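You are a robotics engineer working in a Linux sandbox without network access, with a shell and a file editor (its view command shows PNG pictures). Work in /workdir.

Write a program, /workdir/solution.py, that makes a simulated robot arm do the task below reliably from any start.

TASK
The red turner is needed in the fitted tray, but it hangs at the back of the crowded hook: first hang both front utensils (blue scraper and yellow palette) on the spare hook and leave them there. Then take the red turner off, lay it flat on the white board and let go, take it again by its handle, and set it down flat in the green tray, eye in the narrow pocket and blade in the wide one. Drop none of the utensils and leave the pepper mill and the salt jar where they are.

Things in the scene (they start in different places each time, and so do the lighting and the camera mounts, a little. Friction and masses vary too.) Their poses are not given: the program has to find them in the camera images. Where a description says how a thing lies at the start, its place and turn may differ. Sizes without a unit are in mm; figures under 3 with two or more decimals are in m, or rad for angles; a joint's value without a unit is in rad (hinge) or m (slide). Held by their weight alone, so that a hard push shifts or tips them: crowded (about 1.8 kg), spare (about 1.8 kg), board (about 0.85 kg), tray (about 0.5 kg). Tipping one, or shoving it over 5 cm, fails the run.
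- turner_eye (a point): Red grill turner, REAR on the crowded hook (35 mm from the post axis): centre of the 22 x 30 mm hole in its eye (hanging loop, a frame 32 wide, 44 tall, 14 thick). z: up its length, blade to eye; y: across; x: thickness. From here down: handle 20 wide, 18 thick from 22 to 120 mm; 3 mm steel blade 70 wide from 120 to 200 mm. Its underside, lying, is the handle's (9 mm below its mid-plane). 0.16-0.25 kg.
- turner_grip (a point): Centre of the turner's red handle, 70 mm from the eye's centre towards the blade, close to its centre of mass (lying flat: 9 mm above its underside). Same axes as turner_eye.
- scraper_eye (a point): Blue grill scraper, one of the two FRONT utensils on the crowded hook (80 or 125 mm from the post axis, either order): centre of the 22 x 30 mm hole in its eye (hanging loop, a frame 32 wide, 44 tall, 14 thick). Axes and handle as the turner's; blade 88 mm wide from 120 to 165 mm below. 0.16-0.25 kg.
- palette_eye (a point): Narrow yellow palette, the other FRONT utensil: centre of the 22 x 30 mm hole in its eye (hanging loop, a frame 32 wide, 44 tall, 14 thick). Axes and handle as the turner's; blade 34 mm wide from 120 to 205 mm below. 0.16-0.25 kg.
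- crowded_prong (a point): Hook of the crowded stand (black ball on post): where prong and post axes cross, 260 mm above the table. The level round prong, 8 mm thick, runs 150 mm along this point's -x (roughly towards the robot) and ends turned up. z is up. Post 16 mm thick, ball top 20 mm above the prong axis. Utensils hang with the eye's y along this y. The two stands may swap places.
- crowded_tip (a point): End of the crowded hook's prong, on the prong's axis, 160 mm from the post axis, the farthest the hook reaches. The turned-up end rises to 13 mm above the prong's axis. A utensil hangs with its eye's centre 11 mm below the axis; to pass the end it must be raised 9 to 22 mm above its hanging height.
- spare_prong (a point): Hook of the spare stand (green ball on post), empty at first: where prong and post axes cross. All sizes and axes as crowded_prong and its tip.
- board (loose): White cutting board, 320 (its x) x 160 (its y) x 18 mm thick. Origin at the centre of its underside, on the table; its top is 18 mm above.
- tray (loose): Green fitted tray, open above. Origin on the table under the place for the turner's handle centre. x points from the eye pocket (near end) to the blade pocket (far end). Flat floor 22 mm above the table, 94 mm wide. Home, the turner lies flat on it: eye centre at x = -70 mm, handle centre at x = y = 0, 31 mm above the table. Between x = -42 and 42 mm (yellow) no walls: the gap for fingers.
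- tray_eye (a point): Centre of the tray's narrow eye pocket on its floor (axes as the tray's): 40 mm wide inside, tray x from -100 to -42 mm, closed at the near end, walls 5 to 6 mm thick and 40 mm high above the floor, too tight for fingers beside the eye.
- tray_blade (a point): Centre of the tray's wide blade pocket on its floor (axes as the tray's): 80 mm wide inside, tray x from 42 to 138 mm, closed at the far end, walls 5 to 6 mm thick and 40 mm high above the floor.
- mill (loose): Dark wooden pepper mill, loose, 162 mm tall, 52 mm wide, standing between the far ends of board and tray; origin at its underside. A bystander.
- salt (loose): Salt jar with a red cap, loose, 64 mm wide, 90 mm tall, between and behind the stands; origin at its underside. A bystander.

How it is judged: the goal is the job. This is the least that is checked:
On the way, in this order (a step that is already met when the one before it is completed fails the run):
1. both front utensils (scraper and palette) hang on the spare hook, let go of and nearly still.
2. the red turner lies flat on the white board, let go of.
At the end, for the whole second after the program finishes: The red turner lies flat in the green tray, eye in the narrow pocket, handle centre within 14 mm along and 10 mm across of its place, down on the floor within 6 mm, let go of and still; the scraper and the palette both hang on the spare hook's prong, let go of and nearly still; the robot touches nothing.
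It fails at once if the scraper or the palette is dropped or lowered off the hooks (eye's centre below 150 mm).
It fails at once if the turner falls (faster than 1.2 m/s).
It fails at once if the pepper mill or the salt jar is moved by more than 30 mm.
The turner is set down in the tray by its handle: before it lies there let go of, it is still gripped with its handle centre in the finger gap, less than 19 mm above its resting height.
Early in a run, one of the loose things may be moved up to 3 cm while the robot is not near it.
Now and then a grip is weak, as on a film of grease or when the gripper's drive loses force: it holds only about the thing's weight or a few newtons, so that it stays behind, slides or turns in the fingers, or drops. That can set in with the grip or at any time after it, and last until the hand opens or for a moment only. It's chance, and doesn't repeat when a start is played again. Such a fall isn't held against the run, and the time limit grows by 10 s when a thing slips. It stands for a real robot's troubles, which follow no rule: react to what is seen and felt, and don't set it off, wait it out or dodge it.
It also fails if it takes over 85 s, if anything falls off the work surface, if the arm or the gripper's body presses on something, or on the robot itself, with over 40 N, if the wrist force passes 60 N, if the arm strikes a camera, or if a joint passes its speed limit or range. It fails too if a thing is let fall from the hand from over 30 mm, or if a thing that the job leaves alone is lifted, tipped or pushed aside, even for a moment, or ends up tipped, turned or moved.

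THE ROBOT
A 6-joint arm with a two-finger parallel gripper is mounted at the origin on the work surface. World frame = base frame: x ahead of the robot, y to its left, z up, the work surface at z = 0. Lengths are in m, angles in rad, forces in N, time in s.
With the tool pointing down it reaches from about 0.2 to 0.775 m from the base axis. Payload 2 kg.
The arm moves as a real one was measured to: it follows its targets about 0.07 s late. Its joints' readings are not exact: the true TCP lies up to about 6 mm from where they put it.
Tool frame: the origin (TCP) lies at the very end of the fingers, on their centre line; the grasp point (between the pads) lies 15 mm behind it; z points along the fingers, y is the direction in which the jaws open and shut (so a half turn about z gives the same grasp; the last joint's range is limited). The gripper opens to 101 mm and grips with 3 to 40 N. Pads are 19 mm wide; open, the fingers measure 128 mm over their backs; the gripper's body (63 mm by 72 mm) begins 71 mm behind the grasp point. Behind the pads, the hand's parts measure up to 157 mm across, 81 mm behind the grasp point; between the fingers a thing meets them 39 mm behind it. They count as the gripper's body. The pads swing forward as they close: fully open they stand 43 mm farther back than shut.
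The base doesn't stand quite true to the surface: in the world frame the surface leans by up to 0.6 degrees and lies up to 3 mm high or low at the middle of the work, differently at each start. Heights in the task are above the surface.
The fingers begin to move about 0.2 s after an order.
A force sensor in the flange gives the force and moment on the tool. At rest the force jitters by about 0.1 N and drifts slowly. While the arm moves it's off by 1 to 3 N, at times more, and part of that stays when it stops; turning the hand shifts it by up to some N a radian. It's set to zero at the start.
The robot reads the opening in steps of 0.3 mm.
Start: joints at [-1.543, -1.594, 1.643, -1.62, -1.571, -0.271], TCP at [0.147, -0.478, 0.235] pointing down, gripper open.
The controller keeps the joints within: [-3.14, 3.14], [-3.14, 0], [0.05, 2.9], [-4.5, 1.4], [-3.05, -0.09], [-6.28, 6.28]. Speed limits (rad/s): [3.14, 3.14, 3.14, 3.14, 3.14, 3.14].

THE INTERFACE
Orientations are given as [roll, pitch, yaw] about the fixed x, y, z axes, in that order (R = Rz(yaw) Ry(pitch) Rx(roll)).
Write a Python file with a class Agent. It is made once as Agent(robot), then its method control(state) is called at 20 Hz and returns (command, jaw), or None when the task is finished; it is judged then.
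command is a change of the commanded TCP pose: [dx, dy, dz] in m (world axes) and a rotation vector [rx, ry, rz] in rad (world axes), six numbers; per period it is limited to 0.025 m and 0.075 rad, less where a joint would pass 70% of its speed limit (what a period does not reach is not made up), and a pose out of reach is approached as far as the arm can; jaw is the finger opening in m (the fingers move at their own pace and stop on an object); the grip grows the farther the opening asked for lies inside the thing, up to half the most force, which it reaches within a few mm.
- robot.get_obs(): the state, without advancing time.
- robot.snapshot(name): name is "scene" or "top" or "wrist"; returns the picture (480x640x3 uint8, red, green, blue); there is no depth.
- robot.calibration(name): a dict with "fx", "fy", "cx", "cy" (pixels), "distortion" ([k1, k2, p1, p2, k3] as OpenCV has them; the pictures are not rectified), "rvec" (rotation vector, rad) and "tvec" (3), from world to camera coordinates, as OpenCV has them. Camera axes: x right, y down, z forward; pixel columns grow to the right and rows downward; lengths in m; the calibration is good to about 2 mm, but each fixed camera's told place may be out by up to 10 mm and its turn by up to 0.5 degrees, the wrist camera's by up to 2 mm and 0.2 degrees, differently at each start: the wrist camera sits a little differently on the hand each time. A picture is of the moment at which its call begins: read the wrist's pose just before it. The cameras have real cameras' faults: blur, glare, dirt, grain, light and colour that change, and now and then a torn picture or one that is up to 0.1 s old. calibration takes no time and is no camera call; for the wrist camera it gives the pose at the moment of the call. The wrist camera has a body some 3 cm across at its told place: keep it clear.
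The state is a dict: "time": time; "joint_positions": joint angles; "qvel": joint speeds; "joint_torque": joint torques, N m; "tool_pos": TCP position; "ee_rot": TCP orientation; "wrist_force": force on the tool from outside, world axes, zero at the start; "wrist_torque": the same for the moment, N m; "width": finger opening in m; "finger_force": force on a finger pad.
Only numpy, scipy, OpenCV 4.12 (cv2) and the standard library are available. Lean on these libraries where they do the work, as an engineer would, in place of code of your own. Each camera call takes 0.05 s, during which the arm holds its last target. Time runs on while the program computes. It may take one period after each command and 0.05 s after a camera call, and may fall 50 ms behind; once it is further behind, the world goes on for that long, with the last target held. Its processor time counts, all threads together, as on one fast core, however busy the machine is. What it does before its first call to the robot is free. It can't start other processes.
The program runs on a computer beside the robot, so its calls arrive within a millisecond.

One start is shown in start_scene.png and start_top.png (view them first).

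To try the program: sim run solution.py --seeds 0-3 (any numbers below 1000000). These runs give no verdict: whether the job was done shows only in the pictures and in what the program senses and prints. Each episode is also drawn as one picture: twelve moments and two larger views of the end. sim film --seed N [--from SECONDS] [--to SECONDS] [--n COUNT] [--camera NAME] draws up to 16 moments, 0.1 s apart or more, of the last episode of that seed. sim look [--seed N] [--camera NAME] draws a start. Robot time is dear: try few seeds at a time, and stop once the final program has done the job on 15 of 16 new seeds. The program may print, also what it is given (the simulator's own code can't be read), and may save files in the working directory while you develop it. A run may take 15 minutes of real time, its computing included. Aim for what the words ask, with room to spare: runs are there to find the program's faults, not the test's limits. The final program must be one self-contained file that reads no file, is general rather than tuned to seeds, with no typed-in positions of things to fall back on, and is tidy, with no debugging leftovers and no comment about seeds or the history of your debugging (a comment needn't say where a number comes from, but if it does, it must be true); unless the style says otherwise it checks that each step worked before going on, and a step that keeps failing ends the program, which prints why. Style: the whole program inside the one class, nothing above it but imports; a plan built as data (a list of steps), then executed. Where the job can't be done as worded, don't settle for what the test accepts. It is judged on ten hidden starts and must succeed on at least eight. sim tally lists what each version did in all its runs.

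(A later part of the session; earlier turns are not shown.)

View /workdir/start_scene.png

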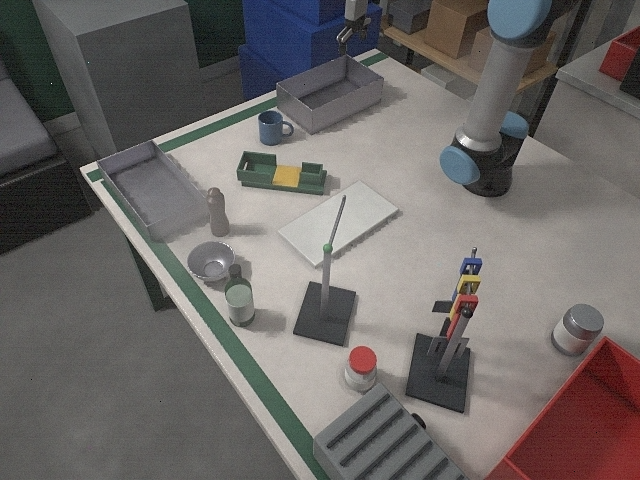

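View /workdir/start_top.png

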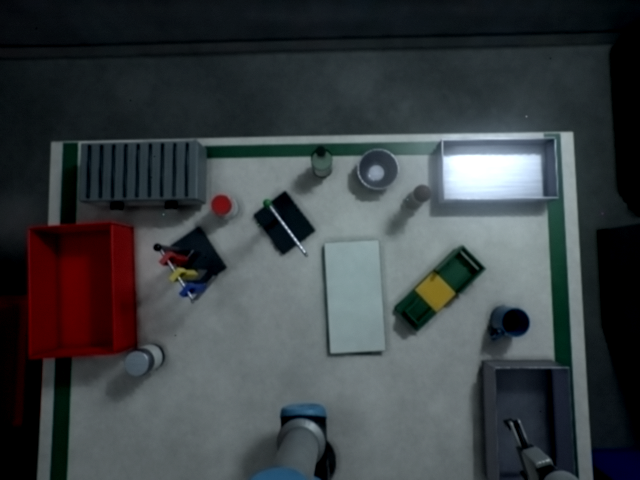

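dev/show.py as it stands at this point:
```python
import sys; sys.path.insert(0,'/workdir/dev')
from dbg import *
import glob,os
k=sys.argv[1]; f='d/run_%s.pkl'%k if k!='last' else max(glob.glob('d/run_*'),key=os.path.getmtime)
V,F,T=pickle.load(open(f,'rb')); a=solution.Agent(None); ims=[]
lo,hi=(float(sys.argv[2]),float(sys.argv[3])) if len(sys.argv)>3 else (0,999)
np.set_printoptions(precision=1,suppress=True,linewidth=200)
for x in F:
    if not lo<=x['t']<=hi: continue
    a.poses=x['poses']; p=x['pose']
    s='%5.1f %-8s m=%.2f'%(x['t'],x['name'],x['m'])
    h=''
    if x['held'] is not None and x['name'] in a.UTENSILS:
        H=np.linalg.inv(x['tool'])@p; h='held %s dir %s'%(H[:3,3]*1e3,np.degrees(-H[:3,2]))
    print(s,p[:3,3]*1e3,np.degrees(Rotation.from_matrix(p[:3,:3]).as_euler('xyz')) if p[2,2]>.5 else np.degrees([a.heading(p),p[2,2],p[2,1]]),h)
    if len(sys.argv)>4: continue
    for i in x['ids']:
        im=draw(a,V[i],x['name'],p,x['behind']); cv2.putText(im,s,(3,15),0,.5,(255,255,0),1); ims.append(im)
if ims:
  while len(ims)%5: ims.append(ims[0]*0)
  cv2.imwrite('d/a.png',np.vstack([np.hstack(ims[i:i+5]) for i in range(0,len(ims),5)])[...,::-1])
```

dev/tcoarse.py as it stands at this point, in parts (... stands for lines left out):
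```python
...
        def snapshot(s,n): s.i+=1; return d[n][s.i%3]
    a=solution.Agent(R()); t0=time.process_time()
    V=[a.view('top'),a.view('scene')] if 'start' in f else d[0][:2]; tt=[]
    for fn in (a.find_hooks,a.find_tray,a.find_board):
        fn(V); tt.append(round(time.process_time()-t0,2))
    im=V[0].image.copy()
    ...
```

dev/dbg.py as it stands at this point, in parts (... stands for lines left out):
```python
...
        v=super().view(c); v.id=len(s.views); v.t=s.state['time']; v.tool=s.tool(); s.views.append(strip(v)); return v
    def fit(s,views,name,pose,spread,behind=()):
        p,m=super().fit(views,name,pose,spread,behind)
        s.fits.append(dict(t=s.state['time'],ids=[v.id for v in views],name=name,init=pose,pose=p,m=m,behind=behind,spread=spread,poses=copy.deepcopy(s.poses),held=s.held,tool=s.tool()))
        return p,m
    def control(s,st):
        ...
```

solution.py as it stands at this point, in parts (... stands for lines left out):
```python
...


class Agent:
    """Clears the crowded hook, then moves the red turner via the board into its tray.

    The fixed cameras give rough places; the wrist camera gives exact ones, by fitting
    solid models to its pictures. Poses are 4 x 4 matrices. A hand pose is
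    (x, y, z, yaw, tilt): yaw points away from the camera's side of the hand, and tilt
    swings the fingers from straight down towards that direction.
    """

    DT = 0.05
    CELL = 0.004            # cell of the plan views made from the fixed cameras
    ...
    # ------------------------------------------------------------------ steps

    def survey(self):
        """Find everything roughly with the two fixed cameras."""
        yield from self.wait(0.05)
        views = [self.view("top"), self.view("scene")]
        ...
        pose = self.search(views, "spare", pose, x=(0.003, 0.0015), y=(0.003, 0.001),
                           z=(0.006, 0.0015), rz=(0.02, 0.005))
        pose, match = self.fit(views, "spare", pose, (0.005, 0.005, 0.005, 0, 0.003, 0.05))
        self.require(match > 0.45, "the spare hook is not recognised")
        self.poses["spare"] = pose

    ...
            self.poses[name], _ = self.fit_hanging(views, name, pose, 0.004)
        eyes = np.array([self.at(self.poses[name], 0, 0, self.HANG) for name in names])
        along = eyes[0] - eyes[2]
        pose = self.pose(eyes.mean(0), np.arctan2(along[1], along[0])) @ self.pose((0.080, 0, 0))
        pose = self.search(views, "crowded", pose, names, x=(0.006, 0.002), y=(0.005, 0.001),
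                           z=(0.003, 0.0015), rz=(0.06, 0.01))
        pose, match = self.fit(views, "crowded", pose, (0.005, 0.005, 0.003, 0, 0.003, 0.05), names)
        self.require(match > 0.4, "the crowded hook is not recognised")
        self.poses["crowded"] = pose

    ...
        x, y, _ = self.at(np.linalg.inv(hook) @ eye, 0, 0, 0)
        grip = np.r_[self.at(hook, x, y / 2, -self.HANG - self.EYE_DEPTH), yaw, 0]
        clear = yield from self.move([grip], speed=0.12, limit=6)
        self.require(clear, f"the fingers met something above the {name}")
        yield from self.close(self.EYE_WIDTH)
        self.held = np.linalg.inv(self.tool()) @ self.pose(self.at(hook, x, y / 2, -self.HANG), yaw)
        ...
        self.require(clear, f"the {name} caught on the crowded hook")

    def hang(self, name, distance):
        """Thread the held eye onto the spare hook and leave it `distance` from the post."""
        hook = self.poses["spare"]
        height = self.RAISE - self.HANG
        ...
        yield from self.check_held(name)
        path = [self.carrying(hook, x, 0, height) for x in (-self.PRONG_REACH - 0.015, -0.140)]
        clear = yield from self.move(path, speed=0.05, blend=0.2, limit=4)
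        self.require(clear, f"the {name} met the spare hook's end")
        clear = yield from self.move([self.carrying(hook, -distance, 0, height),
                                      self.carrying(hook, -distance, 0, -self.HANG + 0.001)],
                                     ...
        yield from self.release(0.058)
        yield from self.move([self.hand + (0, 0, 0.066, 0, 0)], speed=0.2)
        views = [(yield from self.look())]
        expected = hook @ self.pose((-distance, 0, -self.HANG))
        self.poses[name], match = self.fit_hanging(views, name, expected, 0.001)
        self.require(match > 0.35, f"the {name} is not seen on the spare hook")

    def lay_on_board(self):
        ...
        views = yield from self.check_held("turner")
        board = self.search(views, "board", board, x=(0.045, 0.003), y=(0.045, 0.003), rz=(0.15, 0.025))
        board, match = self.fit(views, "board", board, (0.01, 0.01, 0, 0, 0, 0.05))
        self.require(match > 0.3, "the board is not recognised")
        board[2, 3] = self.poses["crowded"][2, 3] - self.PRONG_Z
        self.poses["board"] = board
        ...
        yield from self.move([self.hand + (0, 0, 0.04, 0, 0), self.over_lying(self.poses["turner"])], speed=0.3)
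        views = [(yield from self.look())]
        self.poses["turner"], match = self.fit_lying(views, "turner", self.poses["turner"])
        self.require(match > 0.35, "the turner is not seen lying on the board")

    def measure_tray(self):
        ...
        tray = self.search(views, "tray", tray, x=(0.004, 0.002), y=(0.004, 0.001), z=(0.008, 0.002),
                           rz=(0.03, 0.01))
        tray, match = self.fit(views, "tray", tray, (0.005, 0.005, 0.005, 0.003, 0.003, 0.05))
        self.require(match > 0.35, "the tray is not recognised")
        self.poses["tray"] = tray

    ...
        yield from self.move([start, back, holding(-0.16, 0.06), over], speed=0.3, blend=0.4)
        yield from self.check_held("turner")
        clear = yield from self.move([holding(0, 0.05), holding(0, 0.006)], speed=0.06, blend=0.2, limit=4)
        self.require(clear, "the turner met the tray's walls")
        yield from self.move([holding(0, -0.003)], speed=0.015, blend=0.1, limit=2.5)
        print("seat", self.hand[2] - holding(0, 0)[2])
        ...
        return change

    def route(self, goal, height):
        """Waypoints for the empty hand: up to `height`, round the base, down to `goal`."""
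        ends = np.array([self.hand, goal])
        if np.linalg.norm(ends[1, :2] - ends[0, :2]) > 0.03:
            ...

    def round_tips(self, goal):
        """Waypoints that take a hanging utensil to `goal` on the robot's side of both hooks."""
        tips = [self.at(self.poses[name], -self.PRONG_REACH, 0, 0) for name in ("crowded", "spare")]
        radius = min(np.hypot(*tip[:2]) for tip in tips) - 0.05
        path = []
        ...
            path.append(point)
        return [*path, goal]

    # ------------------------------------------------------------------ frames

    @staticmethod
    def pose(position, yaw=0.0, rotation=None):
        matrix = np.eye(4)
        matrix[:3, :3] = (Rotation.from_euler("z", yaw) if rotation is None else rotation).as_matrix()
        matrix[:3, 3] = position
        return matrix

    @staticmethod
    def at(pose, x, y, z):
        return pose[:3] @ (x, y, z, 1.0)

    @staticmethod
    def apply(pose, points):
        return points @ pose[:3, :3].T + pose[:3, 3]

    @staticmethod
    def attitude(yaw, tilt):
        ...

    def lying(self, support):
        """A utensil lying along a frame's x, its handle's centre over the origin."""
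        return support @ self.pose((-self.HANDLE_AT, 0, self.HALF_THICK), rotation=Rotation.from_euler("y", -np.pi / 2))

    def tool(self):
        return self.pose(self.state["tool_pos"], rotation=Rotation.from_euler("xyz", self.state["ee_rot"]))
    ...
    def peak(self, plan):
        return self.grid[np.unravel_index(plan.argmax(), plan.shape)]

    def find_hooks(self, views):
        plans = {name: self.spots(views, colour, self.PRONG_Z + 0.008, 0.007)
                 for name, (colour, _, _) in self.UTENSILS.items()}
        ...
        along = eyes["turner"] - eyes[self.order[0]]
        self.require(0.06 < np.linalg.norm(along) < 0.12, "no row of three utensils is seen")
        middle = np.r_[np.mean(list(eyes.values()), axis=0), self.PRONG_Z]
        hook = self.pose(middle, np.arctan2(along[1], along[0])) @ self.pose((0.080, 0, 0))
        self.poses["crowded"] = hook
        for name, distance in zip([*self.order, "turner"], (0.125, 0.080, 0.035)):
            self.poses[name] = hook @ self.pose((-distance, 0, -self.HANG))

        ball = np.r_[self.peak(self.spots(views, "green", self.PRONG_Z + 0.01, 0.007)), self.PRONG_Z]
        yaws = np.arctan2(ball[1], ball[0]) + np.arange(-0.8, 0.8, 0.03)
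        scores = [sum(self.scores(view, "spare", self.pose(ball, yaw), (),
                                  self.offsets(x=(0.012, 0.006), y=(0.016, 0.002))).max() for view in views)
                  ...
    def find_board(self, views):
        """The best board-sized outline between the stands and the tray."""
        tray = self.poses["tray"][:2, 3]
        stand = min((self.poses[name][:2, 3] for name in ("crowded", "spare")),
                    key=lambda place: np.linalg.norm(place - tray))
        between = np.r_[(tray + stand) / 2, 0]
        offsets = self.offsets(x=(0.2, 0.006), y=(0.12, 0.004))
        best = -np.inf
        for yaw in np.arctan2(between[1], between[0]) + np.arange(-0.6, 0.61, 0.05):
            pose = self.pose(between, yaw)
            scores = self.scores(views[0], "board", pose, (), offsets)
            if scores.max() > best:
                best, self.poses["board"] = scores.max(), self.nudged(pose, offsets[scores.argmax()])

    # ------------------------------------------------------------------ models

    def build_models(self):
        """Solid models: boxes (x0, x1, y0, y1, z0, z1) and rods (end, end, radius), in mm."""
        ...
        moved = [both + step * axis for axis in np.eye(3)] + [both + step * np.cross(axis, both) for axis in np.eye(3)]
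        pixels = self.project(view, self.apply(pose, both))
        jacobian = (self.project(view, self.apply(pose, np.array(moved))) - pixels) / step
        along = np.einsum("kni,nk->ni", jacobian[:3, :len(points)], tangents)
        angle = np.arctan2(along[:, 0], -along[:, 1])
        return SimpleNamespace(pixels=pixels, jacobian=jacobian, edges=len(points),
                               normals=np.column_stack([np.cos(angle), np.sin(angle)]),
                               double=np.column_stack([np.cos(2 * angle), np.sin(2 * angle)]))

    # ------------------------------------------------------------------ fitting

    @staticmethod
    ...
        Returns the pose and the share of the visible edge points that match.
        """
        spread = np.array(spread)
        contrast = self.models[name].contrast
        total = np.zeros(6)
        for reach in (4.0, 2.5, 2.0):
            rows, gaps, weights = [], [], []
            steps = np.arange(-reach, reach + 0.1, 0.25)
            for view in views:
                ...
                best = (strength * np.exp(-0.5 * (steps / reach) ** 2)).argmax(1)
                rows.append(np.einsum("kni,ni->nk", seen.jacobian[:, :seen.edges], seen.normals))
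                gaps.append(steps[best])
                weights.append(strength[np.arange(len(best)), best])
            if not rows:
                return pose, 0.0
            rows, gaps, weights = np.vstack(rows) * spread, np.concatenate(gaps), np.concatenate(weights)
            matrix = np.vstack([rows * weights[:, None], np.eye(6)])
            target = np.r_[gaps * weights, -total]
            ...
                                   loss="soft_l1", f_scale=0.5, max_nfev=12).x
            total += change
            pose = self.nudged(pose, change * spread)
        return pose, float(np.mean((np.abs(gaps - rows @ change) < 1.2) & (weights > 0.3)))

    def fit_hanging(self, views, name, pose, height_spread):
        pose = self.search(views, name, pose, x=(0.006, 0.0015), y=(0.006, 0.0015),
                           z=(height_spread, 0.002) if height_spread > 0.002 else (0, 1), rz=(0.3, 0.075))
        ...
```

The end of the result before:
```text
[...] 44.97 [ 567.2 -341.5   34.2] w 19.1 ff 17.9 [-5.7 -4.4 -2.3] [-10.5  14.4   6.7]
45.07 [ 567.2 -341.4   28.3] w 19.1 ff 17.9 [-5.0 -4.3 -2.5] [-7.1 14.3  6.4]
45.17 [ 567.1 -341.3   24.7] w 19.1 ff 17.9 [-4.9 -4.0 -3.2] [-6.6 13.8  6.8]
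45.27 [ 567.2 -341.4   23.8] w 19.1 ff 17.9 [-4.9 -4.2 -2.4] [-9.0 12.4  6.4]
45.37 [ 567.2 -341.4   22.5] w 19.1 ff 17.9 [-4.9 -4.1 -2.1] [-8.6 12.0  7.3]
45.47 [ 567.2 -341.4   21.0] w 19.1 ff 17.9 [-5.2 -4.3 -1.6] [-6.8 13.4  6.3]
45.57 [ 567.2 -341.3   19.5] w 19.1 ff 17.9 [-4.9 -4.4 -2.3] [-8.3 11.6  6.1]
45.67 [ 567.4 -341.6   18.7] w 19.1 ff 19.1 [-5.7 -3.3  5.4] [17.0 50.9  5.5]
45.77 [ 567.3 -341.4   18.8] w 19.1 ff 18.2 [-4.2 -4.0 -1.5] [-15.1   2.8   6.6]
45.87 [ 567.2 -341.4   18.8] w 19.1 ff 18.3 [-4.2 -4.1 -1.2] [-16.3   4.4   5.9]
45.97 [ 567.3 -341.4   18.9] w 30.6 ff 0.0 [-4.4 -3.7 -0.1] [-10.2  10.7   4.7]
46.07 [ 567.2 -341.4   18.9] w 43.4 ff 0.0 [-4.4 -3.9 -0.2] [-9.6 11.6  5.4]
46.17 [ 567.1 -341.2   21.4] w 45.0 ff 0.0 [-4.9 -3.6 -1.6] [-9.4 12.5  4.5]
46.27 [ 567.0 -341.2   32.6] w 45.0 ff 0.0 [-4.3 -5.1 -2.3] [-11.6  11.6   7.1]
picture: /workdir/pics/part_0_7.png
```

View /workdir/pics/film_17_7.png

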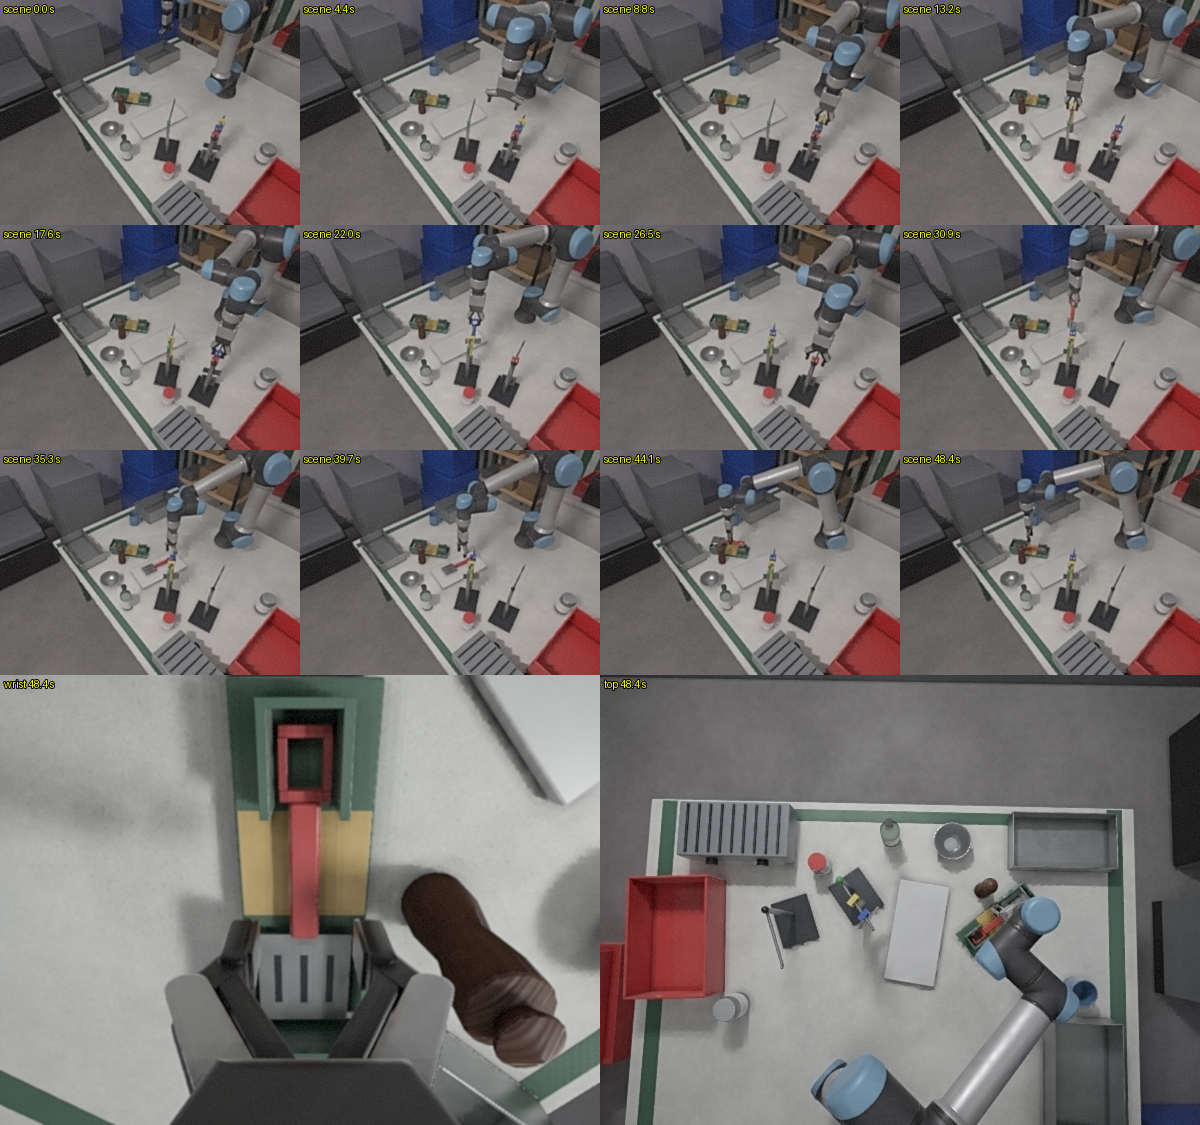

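```bash
cd /workdir; cp solution.py dev/v1.py; cat > dev/head.txt <<'E'
import itertools
from collections import Counter
from types import SimpleNamespace

import cv2
import numpy as np
from scipy.optimize import least_squares
from scipy.spatial.transform import Rotation


class Agent:
    """Clears the crowded hook, then moves the red turner via the board into its tray.

    The fixed cameras give rough places; the wrist camera gives exact ones, by fitting
    solid models to its pictures. Poses are 4 x 4 matrices; a utensil's has its origin in
    the eye. A hand pose is (x, y, z, yaw, tilt): yaw points away from the camera's side
    of the hand, and tilt swings the fingers from straight down towards that direction.
    Whatever takes time is a generator that yields one command per control period.
    """

    DT = 0.05
    TRIES = 4               # failures of one step that end the program
    CELL = 0.004            # cell of the plan views made from the fixed cameras
    HOOKS = ("crowded", "spare")
    PRONG_Z = 0.260
    PRONG_REACH = 0.160
    BEFORE_END = 0.133      # from the post: an eye here is just short of the turned-up end
    HANGING = -0.011        # a hanging eye's centre relative to the prong's axis
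    PASSING = 0.0045        # the same in the middle of the range that passes the end
    OVER_HOOKS = 0.335      # TCP height that clears the stands
    FREE_RADIUS = 0.43      # a level turner gripped this near the base clears the mill
    EYE_DEPTH = 0.018       # TCP beyond the centre of a hanging eye when gripping it
    EYE_WIDTH = 0.032
    HANDLE_WIDTH = 0.020
    HANDLE_AT = 0.070       # handle's centre from the eye's centre
    HALF_THICK = 0.009      # a lying utensil's mid-plane above its support
    BOARD_TOP = 0.018
    TRAY_FLOOR = 0.022
    UTENSILS = {            # colour, blade width, length below the eye's centre
        "turner": ("red", 0.070, 0.200),
        "scraper": ("blue", 0.088, 0.165),
        "palette": ("yellow", 0.034, 0.205),
    }

    class StepFailed(Exception):
        pass

    def __init__(self, robot):
        cv2.setNumThreads(1)
        self.robot = robot
        self.models = self.build_models()
        self.grid = np.stack(np.meshgrid(np.arange(0.1, 0.85, self.CELL),
                                         np.arange(-0.7, 0.7, self.CELL), indexing="ij"), -1)
        self.poses = {}         # latest world pose of each thing
        self.order = []         # the two front utensils, outermost first
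        self.astray = set()     # utensils that are no longer where they were last seen
        self.held = None        # the utensil in the hand: name, pose in the tool frame, width
        self.failures = 0       # of the current step
        self.state = None
        self.hand = None        # commanded hand pose
        self.jaw = 0.1
        self.program = self.main()

    def control(self, state):
        self.state = state
        if self.hand is None:
            self.hand = np.r_[state["tool_pos"], state["ee_rot"][2] + np.pi, 0.0]
        command = next(self.program, None)
        return None if command is None else (command, self.jaw)

    # ------------------------------------------------------------------ the plan

    def main(self):
        if (yield from self.execute([(self.survey, (), False)])):
            yield from self.execute(self.build_plan())

    def build_plan(self):
        """Steps as (action, arguments, whether it needs the grip made by the step before)."""
        first, second = self.order
        return [
            (self.measure_spare, (), False),
            (self.measure_crowded, (), False),
            (self.take, (first,), False),
            (self.hang, (first, 0.060), True),
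            (self.take, (second,), False),
            (self.hang, (second, 0.108), True),
            (self.take, ("turner",), False),
            (self.lay_on_board, (), True),
            (self.measure_tray, (), False),
            (self.take, ("turner",), False),
            (self.set_in_tray, (), True),
        ]

    def execute(self, plan):
        """Run a plan. A failed step is repeated, after taking the utensil again if need be."""
        failures = Counter()
        index = 0
        while index < len(plan):
            action, arguments, needs_grip = plan[index]
            label = " ".join([action.__name__, *map(str, arguments)])
            self.failures = failures[index]
            try:
                yield from action(*arguments)
            except self.StepFailed as why:
                print(f"{self.state['time']:5.1f} s  {label} failed: {why}")
                failures[index] += 1
                if failures[index] == self.TRIES:
                    print(f"giving up after {self.TRIES} tries: {why}")
                    return False
                if needs_grip and self.held is None:
                    index -= 1
            else:
                print(f"{self.state['time']:5.1f} s  {label} done")
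                index += 1
        return True

    def require(self, condition, why):
        if not condition:
            raise self.StepFailed(why)

    # ------------------------------------------------------------------ measuring steps

    def survey(self):
        """Find everything roughly with the two fixed cameras."""
        yield from self.wait(self.DT)
        views = [self.view("top"), self.view("scene")]
        self.find_crowded(views)
        self.find_spare(views)
        self.find_tray(views)
        self.find_board(views)

    def look_from_both_sides(self, pose, along, across, height):
        """Two wrist views of a thing, the nearer side first; a retry looks from other places."""
        along += 0.012 * self.failures
        height += 0.015 * self.failures
        spots = [np.r_[self.at(pose, along, side, 0)[:2], height, self.yaw_of(pose), 0] for side in (-across, across)]
        spots.sort(key=lambda spot: np.linalg.norm(spot[:2] - self.hand[:2]))
        views = []
        for spot in spots:
            yield from self.move(self.route(spot, height), speed=0.48)
            views.append((yield from self.look()))
        return views

    def measure_spare(self):
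        views = yield from self.look_from_both_sides(self.poses["spare"], -0.055, 0.06, self.OVER_HOOKS)
        pose = self.search(views, "spare", self.poses["spare"], x=(0.024, 0.003), y=(0.024, 0.002),
                           z=(0.008, 0.004), rz=(0.12, 0.015))
        pose = self.search(views, "spare", pose, x=(0.003, 0.0015), y=(0.003, 0.001),
                           z=(0.006, 0.0015), rz=(0.02, 0.005))
        pose, match = self.fit(views, "spare", pose, (0.005, 0.005, 0.005, 0, 0.002, 0.05))
        self.require(match > 0.5, "the spare hook is not recognised")
        self.poses["spare"] = pose

    def measure_crowded(self):
        views = yield from self.look_from_both_sides(self.poses["crowded"], -0.055, 0.06, self.OVER_HOOKS)
        names = [*self.order, "turner"]
        for index, name in enumerate(names):
            pose = self.search(views, name, self.poses[name], names[:index], x=(0.021, 0.003), y=(0.021, 0.003),
                               z=(0.008, 0.004), rz=(0.24, 0.24))
            pose, match = self.fit_hanging(views, name, pose, 0.004, names[:index])
            self.require(match > 0.35, f"the {name} is not seen on the crowded hook")
            self.poses[name] = pose
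        eyes = np.array([self.at(self.poses[name], 0, 0, -self.HANGING) for name in names])
        pose = self.pose(eyes.mean(0), self.bearing(eyes[2] - eyes[0])) @ self.pose((0.080, 0, 0))
        pose = self.search(views, "crowded", pose, names, x=(0.008, 0.002), y=(0.008, 0.001),
                           z=(0.0045, 0.0015), rz=(0.08, 0.01))
        pose, match = self.fit(views, "crowded", pose, (0.005, 0.005, 0.003, 0, 0.002, 0.05), names)
        self.require(match > 0.45, "the crowded hook is not recognised")
        self.poses["crowded"] = pose

    def measure_board(self):
        """Carry the held utensil over the board's near half and measure the board from there."""
        board = self.poses["board"]
        along = -0.12 - 0.02 * self.failures
        over = np.r_[self.at(board, along, 0, 0)[:2], self.PRONG_Z + 0.01, self.yaw_of(board), 0]
        yield from self.move(self.round_tips(over), speed=0.3, blend=0.5)
        views = yield from self.check_held()
        board = self.search(views, "board", board, x=(0.054, 0.003), y=(0.054, 0.003), rz=(0.2, 0.025))
        board = self.search(views, "board", board, x=(0.008, 0.002), y=(0.008, 0.002), rz=(0.03, 0.01))
        board, match = self.fit(views, "board", board, (0.01, 0.01, 0, 0, 0, 0.05))
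        self.require(match > 0.35, "the board is not recognised")
        board[2, 3] = np.mean([self.poses[hook][2, 3] for hook in self.HOOKS]) - self.PRONG_Z
        self.poses["board"] = board

    def measure_tray(self):
        self.jaw = 0.1
        views = yield from self.look_from_both_sides(self.poses["tray"], 0, 0.045, 0.21)
        tray = self.search(views, "tray", self.poses["tray"], x=(0.052, 0.004), y=(0.052, 0.004), rz=(0.24, 0.03))
        tray = self.search(views, "tray", tray, x=(0.006, 0.002), y=(0.004, 0.001), z=(0.010, 0.002), rz=(0.03, 0.01))
        tray, match = self.fit(views, "tray", tray, (0.005, 0.005, 0.005, 0.001, 0.001, 0.05))
        self.require(match > 0.4, "the tray is not recognised")
        self.poses["tray"] = tray

    # ------------------------------------------------------------------ taking a utensil

    def take(self, name):
        """Get a utensil into the hand from wherever it is, on a hook or lying."""
        if self.held is None:
            hook = self.hook_through(self.poses[name])
            if hook and (yield from self.see_hanging(name, hook)):
                yield from self.lift_on_hook(name, hook)
            else:
                if hook or name in self.astray:
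                    yield from self.find_fallen(name)
                yield from self.lift_lying(name)
        if self.hook_through(self.held_pose()) == "crowded":
            yield from self.slide_off()
        if name != "turner" and abs(self.held_lean()) > 0.35:
            yield from self.stand_up()

    def hook_through(self, eye):
        """The hook whose prong passes through an eye, if any."""
        for hook in self.HOOKS:
            x, y, z = self.local(hook, eye)
            if -self.PRONG_REACH - 0.008 < x < 0 and abs(y) < 0.02 and abs(z) < 0.04:
                return hook
        return None

    def see_hanging(self, name, hook):
        """Look at a utensil from just above its hook; returns whether it hangs there."""
        x = max(self.local(hook, self.poses[name])[0], -0.14)
        expected = self.poses[hook] @ self.pose((x, 0, self.HANGING))
        above = np.r_[self.at(expected, 0, 0, 0.05), self.yaw_of(expected), 0]
        yield from self.open(0.058, wait=False)
        yield from self.move(self.route(above, above[2] + 0.015), speed=0.4)
        views = [(yield from self.look())]
        reach = 0.06 if name in self.astray else 0.015
        pose = self.search(views, name, expected, x=(reach, 0.0025), y=(0.006, 0.002), rz=(0.3, 0.15))
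        pose, match = self.fit_hanging(views, name, pose, 0.0005)
        if match > 0.45:
            self.poses[name] = pose
            self.astray.discard(name)
        return match > 0.45

    def lift_on_hook(self, name, hook):
        """Grip a hanging eye from above, square to its twist, and raise it off the prong."""
        x, y, _ = self.local(hook, self.poses[name])
        eye = self.pose(self.at(self.poses[hook], x, y, self.HANGING), self.yaw_of(self.poses[name]))
        grip = np.r_[self.at(eye, 0, 0, -self.EYE_DEPTH), self.yaw_of(eye), 0]
        clear = yield from self.move([grip + (0, 0, 0.05, 0, 0), grip], speed=0.12, limit=5)
        self.require(clear, f"the fingers met something above the {name}")
        yield from self.close(name, eye, self.EYE_WIDTH)
        yield from self.move([self.on_hook(hook, x, self.PASSING)], speed=0.05, blend=0.2, turn_speed=0.7)
        yield from self.check_on_hook(hook)

    def check_on_hook(self, hook):
        """With the prong through the eye: if the eye has slipped, leave it hanging there."""
        name, before = self.held.name, self.held.pose
        yield from self.check_held()
        if self.held.pose[2, 3] - before[2, 3] > 0.006 or abs(self.held_lean()) > 0.35:
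            yield from self.leave_on_hook(hook)
            raise self.StepFailed(f"the {name} slipped in the fingers")

    def leave_on_hook(self, hook):
        drop = self.local(hook, self.held_pose())[2] - self.HANGING - 0.001
        yield from self.move([self.hand - (0, 0, max(drop, 0), 0, 0)], speed=0.035, blend=0.15, limit=5)
        yield from self.open(0.058)

    def slide_off(self):
        """Draw the raised eye along the crowded prong and over its end."""
        name = self.held.name
        if abs(self.local("crowded", self.held_pose())[0] + self.BEFORE_END) > 0.015 or self.failures:
            clear = yield from self.move([self.on_hook("crowded", -self.BEFORE_END, self.PASSING)], speed=0.12, limit=5)
            yield from self.check_on_hook("crowded")
            self.require(clear, f"the {name} rubbed on the crowded hook")
        path = [self.on_hook("crowded", x, self.PASSING) for x in (-self.BEFORE_END, -self.PRONG_REACH - 0.022)]
        clear = yield from self.move(path, speed=0.06, blend=0.2, limit=3.5)
        if not clear:
            yield from self.move(path[:1], speed=0.06, blend=0.2)
            yield from self.check_on_hook("crowded")
        self.require(clear, f"the {name} caught on the crowded hook's end")

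    def find_fallen(self, name):
        """Look down from above for a utensil that has left the hand."""
        self.astray.add(name)
        place = self.poses[name][:3, 3]
        yaw = self.bearing(place)
        yield from self.open(0.07)
        yield from self.move([np.r_[self.hand[:2], max(self.OVER_HOOKS, self.hand[2]), self.hand[3], 0]], speed=0.3)
        self.jaw = 0.1
        for along, across in ((0.0, 0.0), (-0.13, 0.07), (0.08, -0.07)):
            spot = np.r_[self.at(self.pose(place, yaw), along, across, 0)[:2], 0.36, yaw, 0]
            yield from self.move(self.route(spot, self.OVER_HOOKS), speed=0.4)
            view = yield from self.look()
            fits = [self.fit_lying([view], name, guess, anyhow=True) for guess in self.lying_guesses(view, name)]
            pose, match = max(fits, key=lambda fit: fit[1], default=(None, 0))
            if match > 0.5:
                self.poses[name] = pose
                return
        raise self.StepFailed(f"the {name} is nowhere to be seen")

    def lift_lying(self, name):
        """Pick up a lying utensil: the turner by its handle, the others by the eye."""
        along, width = (-self.HANDLE_AT, self.HANDLE_WIDTH) if name == "turner" else (0, self.EYE_WIDTH)
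        pose = self.poses[name]
        self.require(self.room_for_hand(self.at(pose, 0, 0, along)), f"the {name} lies too near a stand to be reached")
        self.jaw = width + 0.026
        yield from self.move(self.route(self.over_lying(pose, along, 0.08), self.hand[2]), speed=0.4)
        views = [(yield from self.look())]
        if name in self.astray:
            aside = self.hand + np.r_[0.03 * pose[:2, 1], 0.02, 0, 0]
            yield from self.move([aside], speed=0.2)
            views.append((yield from self.look()))
        pose, match = self.fit_lying(views, name, pose, anyhow=name in self.astray)
        if match < 0.45:
            self.astray.add(name)
            raise self.StepFailed(f"the {name} is not where it was expected")
        self.poses[name] = pose
        self.astray.discard(name)
        clear = yield from self.move([self.over_lying(pose, along, height) for height in (0.035, -0.0055)],
                                     speed=0.1, limit=6)
        if not clear and self.hand[2] > self.at(pose, 0, 0, along)[2]:
            self.astray.add(name)
            raise self.StepFailed(f"the fingers met something beside the {name}")
        yield from self.close(name, pose, width)
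        before = self.held.pose
        yield from self.move([self.hand + (0, 0, 0.015, 0, 0)], speed=0.06, blend=0.2)
        yield from self.check_held()
        if self.at(self.held.pose, 0, 0, along)[2] - self.at(before, 0, 0, along)[2] > 0.005:
            yield from self.open(width + 0.026)
            self.poses[name] = pose
            raise self.StepFailed(f"the {name} slipped in the fingers")

    def room_for_hand(self, point):
        for hook in self.HOOKS:
            x, y, _ = self.local(hook, self.pose(point))
            if np.hypot(x - np.clip(x, -self.PRONG_REACH, 0), y) < 0.05:
                return False
        return True

    def stand_up(self):
        """Turn a utensil that sticks out from the fingers to hang straight down.

        Its blade is stood against the board's near edge and the eye is swung up over it.
        """
        name = self.held.name
        length = self.UTENSILS[name][2]
        yield from self.move(self.draw_in(self.hand, 0.06, 0.34), speed=0.2, blend=0.4)
        yield from self.measure_board()
        board, lean = self.poses["board"], self.held_lean()
        yaw = self.yaw_of(board)
        start = min(0.5, lean)

        def standing(angle, tilt, gap):
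            eye = self.at(board, -0.162 - gap - length * np.sin(angle), 0, 0.008 + length * np.cos(angle))
            return self.hand_at(eye, yaw, tilt)

        ready = standing(start, start - lean, 0.015)
        yield from self.move([ready + (0, 0, 0.05, 0, 0), ready], speed=0.2, limit=8)
        self.jaw = self.state["width"] - 0.001
        yield from self.move([standing(start * left, (start - lean) * left, 0) for left in np.linspace(1, 0, 7)],
                             speed=0.1, turn_speed=0.7, limit=10)
        self.jaw = self.held.width - 0.012
        self.held.pose = self.nudged(self.held.pose, (0, 0, 0, 0, lean, 0))
        yield from self.move([standing(0, 0, 0.01), standing(0, 0, 0.01) + (0, 0, 0.05, 0, 0)], speed=0.15)
        yield from self.check_held()
        self.require(abs(self.held_lean()) < 0.35, f"the {name} does not hang straight from the fingers")

    # ------------------------------------------------------------------ placing steps

    def hang(self, name, distance):
        """Thread the held eye onto the spare hook and leave it `distance` from the post."""
        outside = -self.PRONG_REACH - 0.018
        if self.hook_through(self.held_pose()) != "spare":
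            if not -0.21 < self.local("spare", self.held_pose())[0] < 0 or not self.failures:
                yield from self.move(self.round_tips(self.on_hook("spare", outside, self.PASSING)), speed=0.3, blend=0.5)
            yield from self.check_held()
            path = [self.on_hook("spare", x, self.PASSING) for x in (outside, -self.BEFORE_END)]
            yield from self.move(path[:1], speed=0.1, blend=0.1)
            clear = yield from self.move(path[1:], speed=0.05, blend=0.2, limit=3.5)
            if not clear:
                yield from self.move(path[:1], speed=0.06, blend=0.2)
            self.require(clear, f"the {name} met the spare hook's end")
            yield from self.check_on_hook("spare")
        clear = yield from self.move([self.on_hook("spare", -distance, self.PASSING)], speed=0.1, blend=0.2, limit=5)
        yield from self.wait(0.1)
        yield from self.leave_on_hook("spare")
        seen = yield from self.see_hanging(name, "spare")
        self.require(seen, f"the {name} is not seen on the spare hook")
        self.require(self.local("spare", self.poses[name])[0] > -distance - 0.02,
                     f"the {name} hangs too near the prong's end")

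    def lay_on_board(self):
        by_eye = self.held.width == self.EYE_WIDTH
        if not by_eye:
            yield from self.move(self.draw_in(self.hand, 0.06, 0.36), speed=0.2, blend=0.4)
        yield from self.measure_board()
        board = self.poses["board"]
        stands = np.mean([self.local("board", self.poses[hook])[1] for hook in self.HOOKS])
        place = self.lying(board @ self.pose((-0.035, -0.015 * np.sign(stands), self.BOARD_TOP)))
        if by_eye:
            yield from self.swing_down(place)
        else:
            yield from self.move([self.holding(place, 0.015)], speed=0.25)
            yield from self.move([self.holding(place, -0.008)], speed=0.02, blend=0.1, limit=3)
        turner, match = yield from self.let_go_and_look(place)
        x, y, _ = self.local("board", self.nudged(turner, (0, 0, -0.089, 0, 0, 0)))
        self.require(match > 0.45 and abs(x) < 0.05 and abs(y) < 0.045, "the turner is not seen lying on the board")
        self.poses["turner"] = turner
        self.astray.discard("turner")

    def swing_down(self, place):
        """Swing the turner's eye down about its blade's end, so that it turns in the fingers."""
        length = self.UTENSILS["turner"][2]
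        yaw = self.heading(place)
        foot = self.pose(self.at(place, -self.HALF_THICK, 0, -length), yaw)
        finger_room = max(0.004 - self.held.pose[2, 3], 0.012)
        path = []
        for angle in np.radians(np.arange(20, 91, 10)):
            tilt = np.interp(angle, np.radians((0, 35, 90)), np.radians((0, 35, 0)))
            margin = np.interp(angle, np.radians((20, 50, 90)), (0.012, 0.008, finger_room))
            eye = self.at(foot, -length * np.sin(angle), 0, margin + length * np.cos(angle))
            path.append(self.hand_at(eye, yaw, tilt))
        yield from self.move([path[0] + (0, 0, 0.01, 0, 0)], speed=0.2)
        clear = yield from self.move(path, speed=0.12, limit=18)
        if not clear and self.hand[2] > path[-1][2] + 0.012:
            yield from self.move([self.hand + (0, 0, 0.02, 0, 0), path[0] + (0, 0, 0.03, 0, 0)], speed=0.12)
            raise self.StepFailed("the turner jammed on the board")

    def set_in_tray(self):
        def home():
            return self.lying(self.poses["tray"] @ self.pose((0, 0, self.TRAY_FLOOR)))

        over = self.holding(home(), 0.058)
        if np.linalg.norm(self.hand[:2] - over[:2]) > 0.03:
            short = self.holding(self.nudged(home(), (0, 0, 0.17, 0, 0, 0)), 0.058)
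            path = self.draw_in(self.hand, max(over[2] - self.hand[2], 0), self.FREE_RADIUS)
            yield from self.move([*path, short, over], speed=0.3, blend=0.4)
        else:
            yield from self.move([np.r_[self.hand[:2], over[2], self.hand[3:]], over], speed=0.1)
        views = yield from self.check_held()
        tray, match = self.fit(views, "tray", self.poses["tray"], (0.001, 0.001, 0, 0, 0, 0.003), ["turner"])
        if match > 0.5:
            self.poses["tray"] = tray
        yield from self.move([self.holding(home(), 0.052)], speed=0.06, blend=0.15, turn_speed=0.7)
        clear = yield from self.move([self.holding(home(), 0.006)], speed=0.05, blend=0.2, limit=4)
        self.require(clear, "the turner met the tray's walls")
        yield from self.move([self.holding(home(), -0.004)], speed=0.015, blend=0.1, limit=2.5)
        turner, match = yield from self.let_go_and_look(home())
        x, y, _ = self.local("tray", self.nudged(turner, (0, 0, -self.HANDLE_AT, 0, 0, 0)))
        self.require(match > 0.45 and abs(x) < 0.010 and abs(y) < 0.006, "the turner is not seen lying in the tray")
        self.astray.discard("turner")

    def let_go_and_look(self, place):
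        """Release the turner, rise, and fit it lying flat near `place`."""
        yield from self.open(self.held.width + 0.026)
        self.astray.add("turner")
        self.poses["turner"] = place
        yield from self.move([self.hand + (0, 0, 0.04, 0, 0), self.over_lying(place, -self.HANDLE_AT, 0.08)], speed=0.25)
        return self.fit_lying([(yield from self.look())], "turner", place)

    # ------------------------------------------------------------------ the grip

    def close(self, name, pose, width):
        """Close on a part of the given width of a utensil that is at `pose`."""
        self.jaw = width - 0.012
        yield from self.wait(0.3)
        for _ in range(15):
            before = self.state["width"]
            yield from self.wait(self.DT)
            if abs(self.state["width"] - before) < 2e-4 and before < width + 0.004:
                break
        if abs(self.state["width"] - width) > 0.004:
            yield from self.open(width + 0.026)
            raise self.StepFailed(f"the fingers did not close on the {name}")
        self.held = SimpleNamespace(name=name, pose=np.linalg.inv(self.tool()) @ pose, width=width)

    def open(self, opening, wait=True):
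        if self.held:
            self.poses[self.held.name] = self.held_pose()
            self.held = None
        self.jaw = opening
        for _ in range(20):
            if self.state["width"] > opening - (0.008 if wait else 0.015):
                break
            yield from self.wait(self.DT)

    def lose(self):
        """Note that the utensil has left the fingers, open them and fail the step."""
        name = self.held.name
        self.astray.add(name)
        yield from self.open(self.held.width + 0.026)
        raise self.StepFailed(f"the {name} is no longer in the hand")

    def check_held(self):
        """Measure how the utensil sits between the fingers; returns the views taken."""
        views = [(yield from self.look())]
        name, tool = self.held.name, self.tool()
        pose, match = self.fit_held(views, name, self.held_pose(), wide=False)
        if match < 0.62:
            pose, match = max((pose, match), self.fit_held(views, name, self.held_pose(), wide=True),
                              key=lambda fit: fit[1])
        if self.state["width"] < self.held.width - 0.006:
            yield from self.lose()
        self.require(match > 0.35, f"the {name} is not recognised in the hand")
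        self.held.pose = np.linalg.inv(tool) @ pose
        self.poses[name] = pose
        return views

    def held_pose(self):
        return self.tool() @ self.held.pose

    def held_lean(self):
        """Angle from the fingers' direction to the held utensil's, positive away from the camera."""
        return np.arctan2(self.held.pose[0, 2], -self.held.pose[2, 2])

    def hand_at(self, eye, yaw, tilt):
        """The hand pose of this attitude that puts the held eye's centre at a point."""
        return np.r_[eye - self.attitude(yaw, tilt).apply(self.held.pose[:3, 3]), yaw, tilt]

    def holding(self, target, above=0.0):
        """The hand pose that puts the held utensil at, or straight above, a pose."""
        tool = target[:3, :3] @ self.held.pose[:3, :3].T
        yaw = np.arctan2(-tool[0, 1], tool[1, 1])
        tilt = np.arctan2(tool[:2, 2] @ (np.cos(yaw), np.sin(yaw)), -tool[2, 2])
        return self.hand_at(target[:3, 3] + (0, 0, above), yaw, tilt)

    def on_hook(self, hook, x, z):
        return self.holding(self.poses[hook] @ self.pose((x, 0, z)))

    def over_lying(self, utensil, along, height):
        """Hand pose above a point along a lying utensil, camera on the eye's side."""
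        point = self.at(utensil, 0, 0, along)
        middle = self.bearing(point) + 0.3
        yaw = middle + (self.heading(utensil) - middle + np.pi) % (2 * np.pi) - np.pi
        return np.r_[point + (0, 0, height), yaw, 0]

    # ------------------------------------------------------------------ motion

    def wait(self, seconds):
        for _ in range(round(seconds / self.DT)):
            yield np.zeros(6)

    def move(self, waypoints, speed, blend=0.3, limit=None, turn_speed=1.4):
        """Follow waypoints with rounded corners, watching the grip.

        Returns False if it stopped early because the wrist force changed by over `limit`.
        """
        points = np.array([self.hand, *waypoints], float)
        steps = np.diff(points, axis=0)
        spans = np.maximum(np.linalg.norm(steps[:, :3], axis=1) / speed,
                           np.linalg.norm(steps[:, 3:], axis=1) / turn_speed)
        knots = np.r_[0, np.cumsum(spans + 1e-6)]
        window = np.hanning(round(blend / self.DT) + 2)[1:-1]
        times = self.DT * np.arange(2 - len(window), np.ceil(knots[-1] / self.DT) + len(window))
        path = np.column_stack([np.convolve(np.interp(times, knots, column), window / window.sum(), "valid")
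                                for column in points.T])
        forces = [self.state["wrist_force"]]
        for point in path:
            yield self.command(point)
            if self.held and self.state["width"] < self.held.width - 0.006:
                yield from self.lose()
            forces.append(self.state["wrist_force"])
            if limit and np.linalg.norm(forces[-1] - np.median(forces[:5], axis=0)) > limit:
                yield self.command(np.r_[self.state["tool_pos"], self.hand[3:]])
                return False
        return True

    def command(self, hand):
        turn = self.attitude(*hand[3:]) * self.attitude(*self.hand[3:]).inv()
        change = np.r_[hand[:3] - self.hand[:3], turn.as_rotvec()]
        self.hand = hand
        return change

    def route(self, goal, height):
        """Waypoints for the empty hand: up to `height`, round the base, down to `goal`."""
        ends = np.array([self.hand, goal])
        ends[:, 2] = np.maximum(ends[:, 2], height if np.linalg.norm(goal[:2] - self.hand[:2]) > 0.02 else goal[2])
        ends[:, :2] = np.column_stack([np.hypot(ends[:, 0], ends[:, 1]), np.arctan2(ends[:, 1], ends[:, 0])])
        arc = np.linspace(ends[0], ends[1], 12)
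        arc[:, :2] = arc[:, :1] * np.column_stack([np.cos(arc[:, 1]), np.sin(arc[:, 1])])
        return [*arc, goal]

    def round_tips(self, goal):
        """Waypoints that take a held utensil to `goal` on the robot's side of both hooks."""
        tips = [self.at(self.poses[hook], -self.PRONG_REACH, 0, 0) for hook in self.HOOKS]
        radius = min(np.hypot(*tip[:2]) for tip in tips) - 0.05
        between = [self.hand + share * (goal - self.hand) for share in (0.1, 0.5, 0.9)]
        return [*(self.draw_in(point, 0, radius)[1] for point in between), goal]

    @staticmethod
    def draw_in(hand, rise, radius):
        """Two waypoints: straight up by `rise`, then towards the base until within `radius`."""
        up = hand + (0, 0, rise, 0, 0)
        return [up, np.r_[up[:2] * min(1, radius / np.hypot(*up[:2])), up[2:]]]

E
python3 - <<'E'
s=open('dev/v1.py').read()
t=s[s.index('    # ------------------------------------------------------------------ frames'):]
def rep(a,b):
    global t
    assert t.count(a)==1,a
    t=t.replace(a,b)
rep('''    @staticmethod
    def wrap(angle):
        return (angle + np.pi) % (2 * np.pi) - np.pi
''','''    @staticmethod
    def bearing(vector):
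        return np.arctan2(vector[1], vector[0])
''')
rep('''    @staticmethod
    def yaw_of(pose):
        return np.arctan2(pose[1, 0], pose[0, 0])

    @staticmethod
    def heading(utensil):
        """Direction from eye to blade of a lying utensil."""
        return np.arctan2(-utensil[1, 2], -utensil[0, 2])
''','''    def yaw_of(self, pose):
        return self.bearing(pose[:, 0])

    def heading(self, utensil):
        """Direction from eye to blade of a lying utensil."""
        return self.bearing(-utensil[:, 2])

    def local(self, name, pose):
        """A pose's origin in a named thing's frame."""
        return (np.linalg.inv(self.poses[name]) @ pose)[:3, 3]
''')
rep('''        return support @ self.pose((-self.HANDLE_AT, 0, self.HALF_THICK), rotation=Rotation.from_euler("y", -np.pi / 2))
''','''        return self.nudged(support, (-self.HANDLE_AT, 0, self.HALF_THICK, 0, -np.pi / 2, 0))
''')
rep('def find_hooks','def find_crowded')
rep('''        hook = self.pose(middle, np.arctan2(along[1], along[0])) @''','''        hook = self.pose(middle, self.bearing(along)) @''')
rep('''(-distance, 0, -self.HANG))

''','''(-distance, 0, self.HANGING))

    def find_spare(self, views):
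''')
rep('np.arctan2(ball[1], ball[0])','self.bearing(ball)')
rep('np.arctan2(along[1], along[0])','self.bearing(along)')
rep('np.arctan2(between[1], between[0])','self.bearing(between)')
rep('for name in ("crowded", "spare")','for name in self.HOOKS')
rep('''    # ------------------------------------------------------------------ models
''','''    def lying_guesses(self, view, name):
        """Poses, both ways round, for every patch of a utensil's colour shaped like its handle."""
        height = 0.02
        plan = self.plan_view(view, self.colour_map(view, self.UTENSILS[name][0]), height)
        count, labels = cv2.connectedComponents((plan > 0.1).astype(np.uint8))
        for label in range(1, count):
            cells = self.grid[labels == label]
            if len(cells) < 60:
                continue
            variances, axes = np.linalg.eigh(np.cov(cells.T))
            width, length = np.sqrt(12 * np.abs(variances))
            if width < 0.05 and 0.08 < length < 0.19:
                for along in (axes[:, 1], -axes[:, 1]):
                    centre = np.r_[cells.mean(0) + 0.024 * along, height - self.HALF_THICK]
                    yield self.lying(self.pose(centre, self.bearing(along)))

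    # ------------------------------------------------------------------ models
''')
rep('''        along = np.einsum("kni,nk->ni", jacobian[:3, :len(points)], tangents)
        angle = np.arctan2(along[:, 0], -along[:, 1])
        return SimpleNamespace(pixels=pixels, jacobian=jacobian, edges=len(points),
''','''        along = np.einsum("kni,nk->ni", jacobian[:3, :len(points)], tangents)
        # Foreshortened edges are thinned out, so that each counts by its length in the picture.
        kept = np.arange(len(points)) * 0.618 % 1 < np.linalg.norm(along, axis=1) * model.spacing / 4
        angle = np.arctan2(along[kept, 0], -along[kept, 1])
        kept = np.r_[kept, np.ones(on_skin.sum(), bool)]
        return SimpleNamespace(pixels=pixels[kept], jacobian=jacobian[:, kept], edges=len(angle),
''')
rep('''        return pose, float(np.mean((np.abs(gaps - rows @ change) < 1.2) & (weights > 0.3)))
''','''        colour = self.models[name].colour
        if colour and painted and np.mean(np.concatenate(painted) > 0.04) < 0.35:
            return pose, 0.0
        return pose, float(np.mean((np.abs(gaps - rows @ change) < 1.2) & (weights > 0.3)))
''')
rep('rows, gaps, weights = [], [], []','rows, gaps, weights, painted = [], [], [], []')
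rep('''                weights.append(strength[np.arange(len(best)), best])
''','''                weights.append(strength[np.arange(len(best)), best])
                if colour and len(seen.pixels) > seen.edges:
                    painted.append(self.sample(self.colour_map(view, colour), seen.pixels[None, seen.edges:])[0])
''')
rep('''        colour = self.models[name].colour
        if colour and painted and''','''        if painted and''')
rep('        contrast = self.models[name].contrast\n','        colour, contrast = self.models[name].colour, self.models[name].contrast\n')
t=t[:t.index('    def fit_hanging')]+'''    def fit_hanging(self, views, name, pose, height_spread, behind=()):
        pose = self.search(views, name, pose, behind, x=(0.0045, 0.0015), y=(0.0045, 0.0015),
                           z=(height_spread, 0.002), ry=(0.03, 0.03), rz=(0.24, 0.06))
        return self.fit(views, name, pose, (0.003, 0.003, height_spread, 0.03, 0.03, 0.15), behind)

    def fit_held(self, views, name, pose, wide):
        """Between the fingers a utensil can only slide along the pads and turn about their axis."""
        if wide:
            pose = self.search(views, name, pose, x=(0.012, 0.002), z=(0.02, 0.002), ry=(0.4, 0.025))
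        pose = self.search(views, name, pose, x=(0.003, 0.001), y=(0.003, 0.001), z=(0.004, 0.001),
                           ry=(0.03, 0.015), rz=(0.06, 0.06))
        return self.fit(views, name, pose, (0.002, 0.002, 0.002, 0.01, 0.03, 0.03))

    def fit_lying(self, views, name, pose, anyhow=False):
        """Fit a utensil lying flat at a known height or, `anyhow`, perhaps propped on something."""
        pose = self.search(views, name, pose, y=(0.021, 0.0015), z=(0.021, 0.003), rx=(0.15, 0.025))
        if not anyhow:
            return self.fit(views, name, pose, (0.002, 0.003, 0.003, 0.03, 0.005, 0.003))
        for _ in range(2):
            # The model is moved along the line of sight, where one view tells least.
            sight = self.apply(np.linalg.inv(pose), views[0].centre)
            offsets = self.offsets(x=(0.024, 0.004), y=(0.003, 0.0015), z=(0.006, 0.002), ry=(0.24, 0.03),
                                   rx=(0.02, 0.02))
            offsets[:, 1:3] += offsets[:, :1] * sight[1:] / sight[0]
            scores = sum(self.scores(view, name, pose, (), offsets) for view in views)
            pose = self.nudged(pose, offsets[scores.argmax()])
        return self.fit(views, name, pose, (0.005, 0.005, 0.005, 0.03, 0.05, 0.05))
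'''
open('solution.py','w').write(open('dev/head.txt').read()+t)
E
sed -i 's/a.find_hooks,/a.find_crowded,a.find_spare,/' dev/tcoarse.py
sed -i 's/held=s.held,/held=None if s.held is None else s.held.pose,/' dev/dbg.py
sim run dev/dbg.py --seeds 0-1; for k in 63967 63200; do python3 dev/show.py $k 0 99 n; done
```

```text
seed 0: stopped at 4.26 s: the program stopped with an error, or used up its computing time (4.26 s, 0.26 s of it while the program computed)
  peaks (forces smoothed over 0.04 s; joint_speed as a share of its limit): {'wrist_N': 3.77, 'joint_speed': 0.52}
  printed:
    Traceback (most recent call last):
      File "/workdir/dev/dbg.py", line 26, in control
        out=super().control(st)
      File "/workdir/solution.py", line 68, in control
        command = next(self.program, None)
      File "/workdir/solution.py", line 75, in main
        yield from self.execute(self.build_plan())
      File "/workdir/solution.py", line 103, in execute
        yield from action(*arguments)
      File "/workdir/solution.py", line 146, in measure_spare
        pose = self.search(views, "spare", self.poses["spare"], x=(0.024, 0.003), y=(0.024, 0.002),
      File "/workdir/solution.py", line 918, in search
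        return self.nudged(pose, offsets[sum(self.scores(view, name, pose, behind, offsets) for view in views).argmax()])
                                         ~~~^^^^^^^^^^^^^^^^^^^^^^^^^^^^^^^^^^^^^^^^^^^^^^^^^^^^^^^^^^^^^^^^^^
      File "/workdir/solution.py", line 918, in <genexpr>
        return self.nudged(pose, offsets[sum(self.scores(view, name, pose, behind, offsets) for view in views).argmax()])
                                             ~~~~~~~~~~~^^^^^^^^^^^^^^^^^^^^^^^^^^^^^^^^^^^
      File "/workdir/solution.py", line 909, in scores
        total = self.sample(view.maps[key], moved(chosen)).reshape(len(offsets), -1) @ double.ravel() / len(double)
                ~~~~~~~~~~~^^^^^^^^^^^^^^^^^^^^^^^^^^^^^^^
      File "/workdir/solution.py", line 665, in sample
        return cv2.remap(image, pixels.astype(np.float32), None, cv2.INTER_LINEAR)
               ~~~~~~~~~^^^^^^^^^^^^^^^^^^^^^^^^^^^^^^^^^^^^^^^^^^^^^^^^^^^^^^^^^^
    cv2.error: OpenCV(4.12.0) /io/opencv/modules/imgproc/src/imgwarp.cpp:1713: error: (-215:Assertion failed) dst.cols < SHRT_MAX && dst.rows < SHRT_MAX && src.cols < SHRT_MAX && src.rows < SHRT_MAX in function 'remap'
    
    key 63967
      0.1 s  survey done
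seed 1: stopped at 3.92 s: the program stopped with an error, or used up its computing time (3.92 s, 0.27 s of it while the program computed)
  peaks (forces smoothed over 0.04 s; joint_speed as a share of its limit): {'wrist_N': 3.77, 'joint_speed': 0.59}
  printed:
    Traceback (most recent call last):
      File "/workdir/dev/dbg.py", line 26, in control
        out=super().control(st)
      File "/workdir/solution.py", line 68, in control
        command = next(self.program, None)
      File "/workdir/solution.py", line 75, in main
        yield from self.execute(self.build_plan())
      File "/workdir/solution.py", line 103, in execute
        yield from action(*arguments)
      File "/workdir/solution.py", line 146, in measure_spare
        pose = self.search(views, "spare", self.poses["spare"], x=(0.024, 0.003), y=(0.024, 0.002),
      File "/workdir/solution.py", line 918, in search
        return self.nudged(pose, offsets[sum(self.scores(view, name, pose, behind, offsets) for view in views).argmax()])
                                         ~~~^^^^^^^^^^^^^^^^^^^^^^^^^^^^^^^^^^^^^^^^^^^^^^^^^^^^^^^^^^^^^^^^^^
      File "/workdir/solution.py", line 918, in <genexpr>
        return self.nudged(pose, offsets[sum(self.scores(view, name, pose, behind, offsets) for view in views).argmax()])
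                                             ~~~~~~~~~~~^^^^^^^^^^^^^^^^^^^^^^^^^^^^^^^^^^^
      File "/workdir/solution.py", line 909, in scores
        total = self.sample(view.maps[key], moved(chosen)).reshape(len(offsets), -1) @ double.ravel() / len(double)
                ~~~~~~~~~~~^^^^^^^^^^^^^^^^^^^^^^^^^^^^^^^
      File "/workdir/solution.py", line 665, in sample
        return cv2.remap(image, pixels.astype(np.float32), None, cv2.INTER_LINEAR)
               ~~~~~~~~~^^^^^^^^^^^^^^^^^^^^^^^^^^^^^^^^^^^^^^^^^^^^^^^^^^^^^^^^^^
    cv2.error: OpenCV(4.12.0) /io/opencv/modules/imgproc/src/imgwarp.cpp:1713: error: (-215:Assertion failed) dst.cols < SHRT_MAX && dst.rows < SHRT_MAX && src.cols < SHRT_MAX && src.rows < SHRT_MAX in function 'remap'
    
    key 63200
      0.1 s  survey done
seed 0 drawn, picture: /workdir/pics/film_19_0.png
seed 1 drawn, picture: /workdir/pics/film_19_1.png
2 run
Traceback (most recent call last):
  File "/workdir/dev/show.py", line 5, in <module>
    V,F,T=pickle.load(open(f,'rb')); a=solution.Agent(None); ims=[]
                      ~~~~^^^^^^^^
FileNotFoundError: [Errno 2] No such file or directory: 'd/run_63967.pkl'
Traceback (most recent call last):
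  File "/workdir/dev/show.py", line 5, in <module>
    V,F,T=pickle.load(open(f,'rb')); a=solution.Agent(None); ims=[]
                      ~~~~^^^^^^^^
FileNotFoundError: [Errno 2] No such file or directory: 'd/run_63200.pkl'
```

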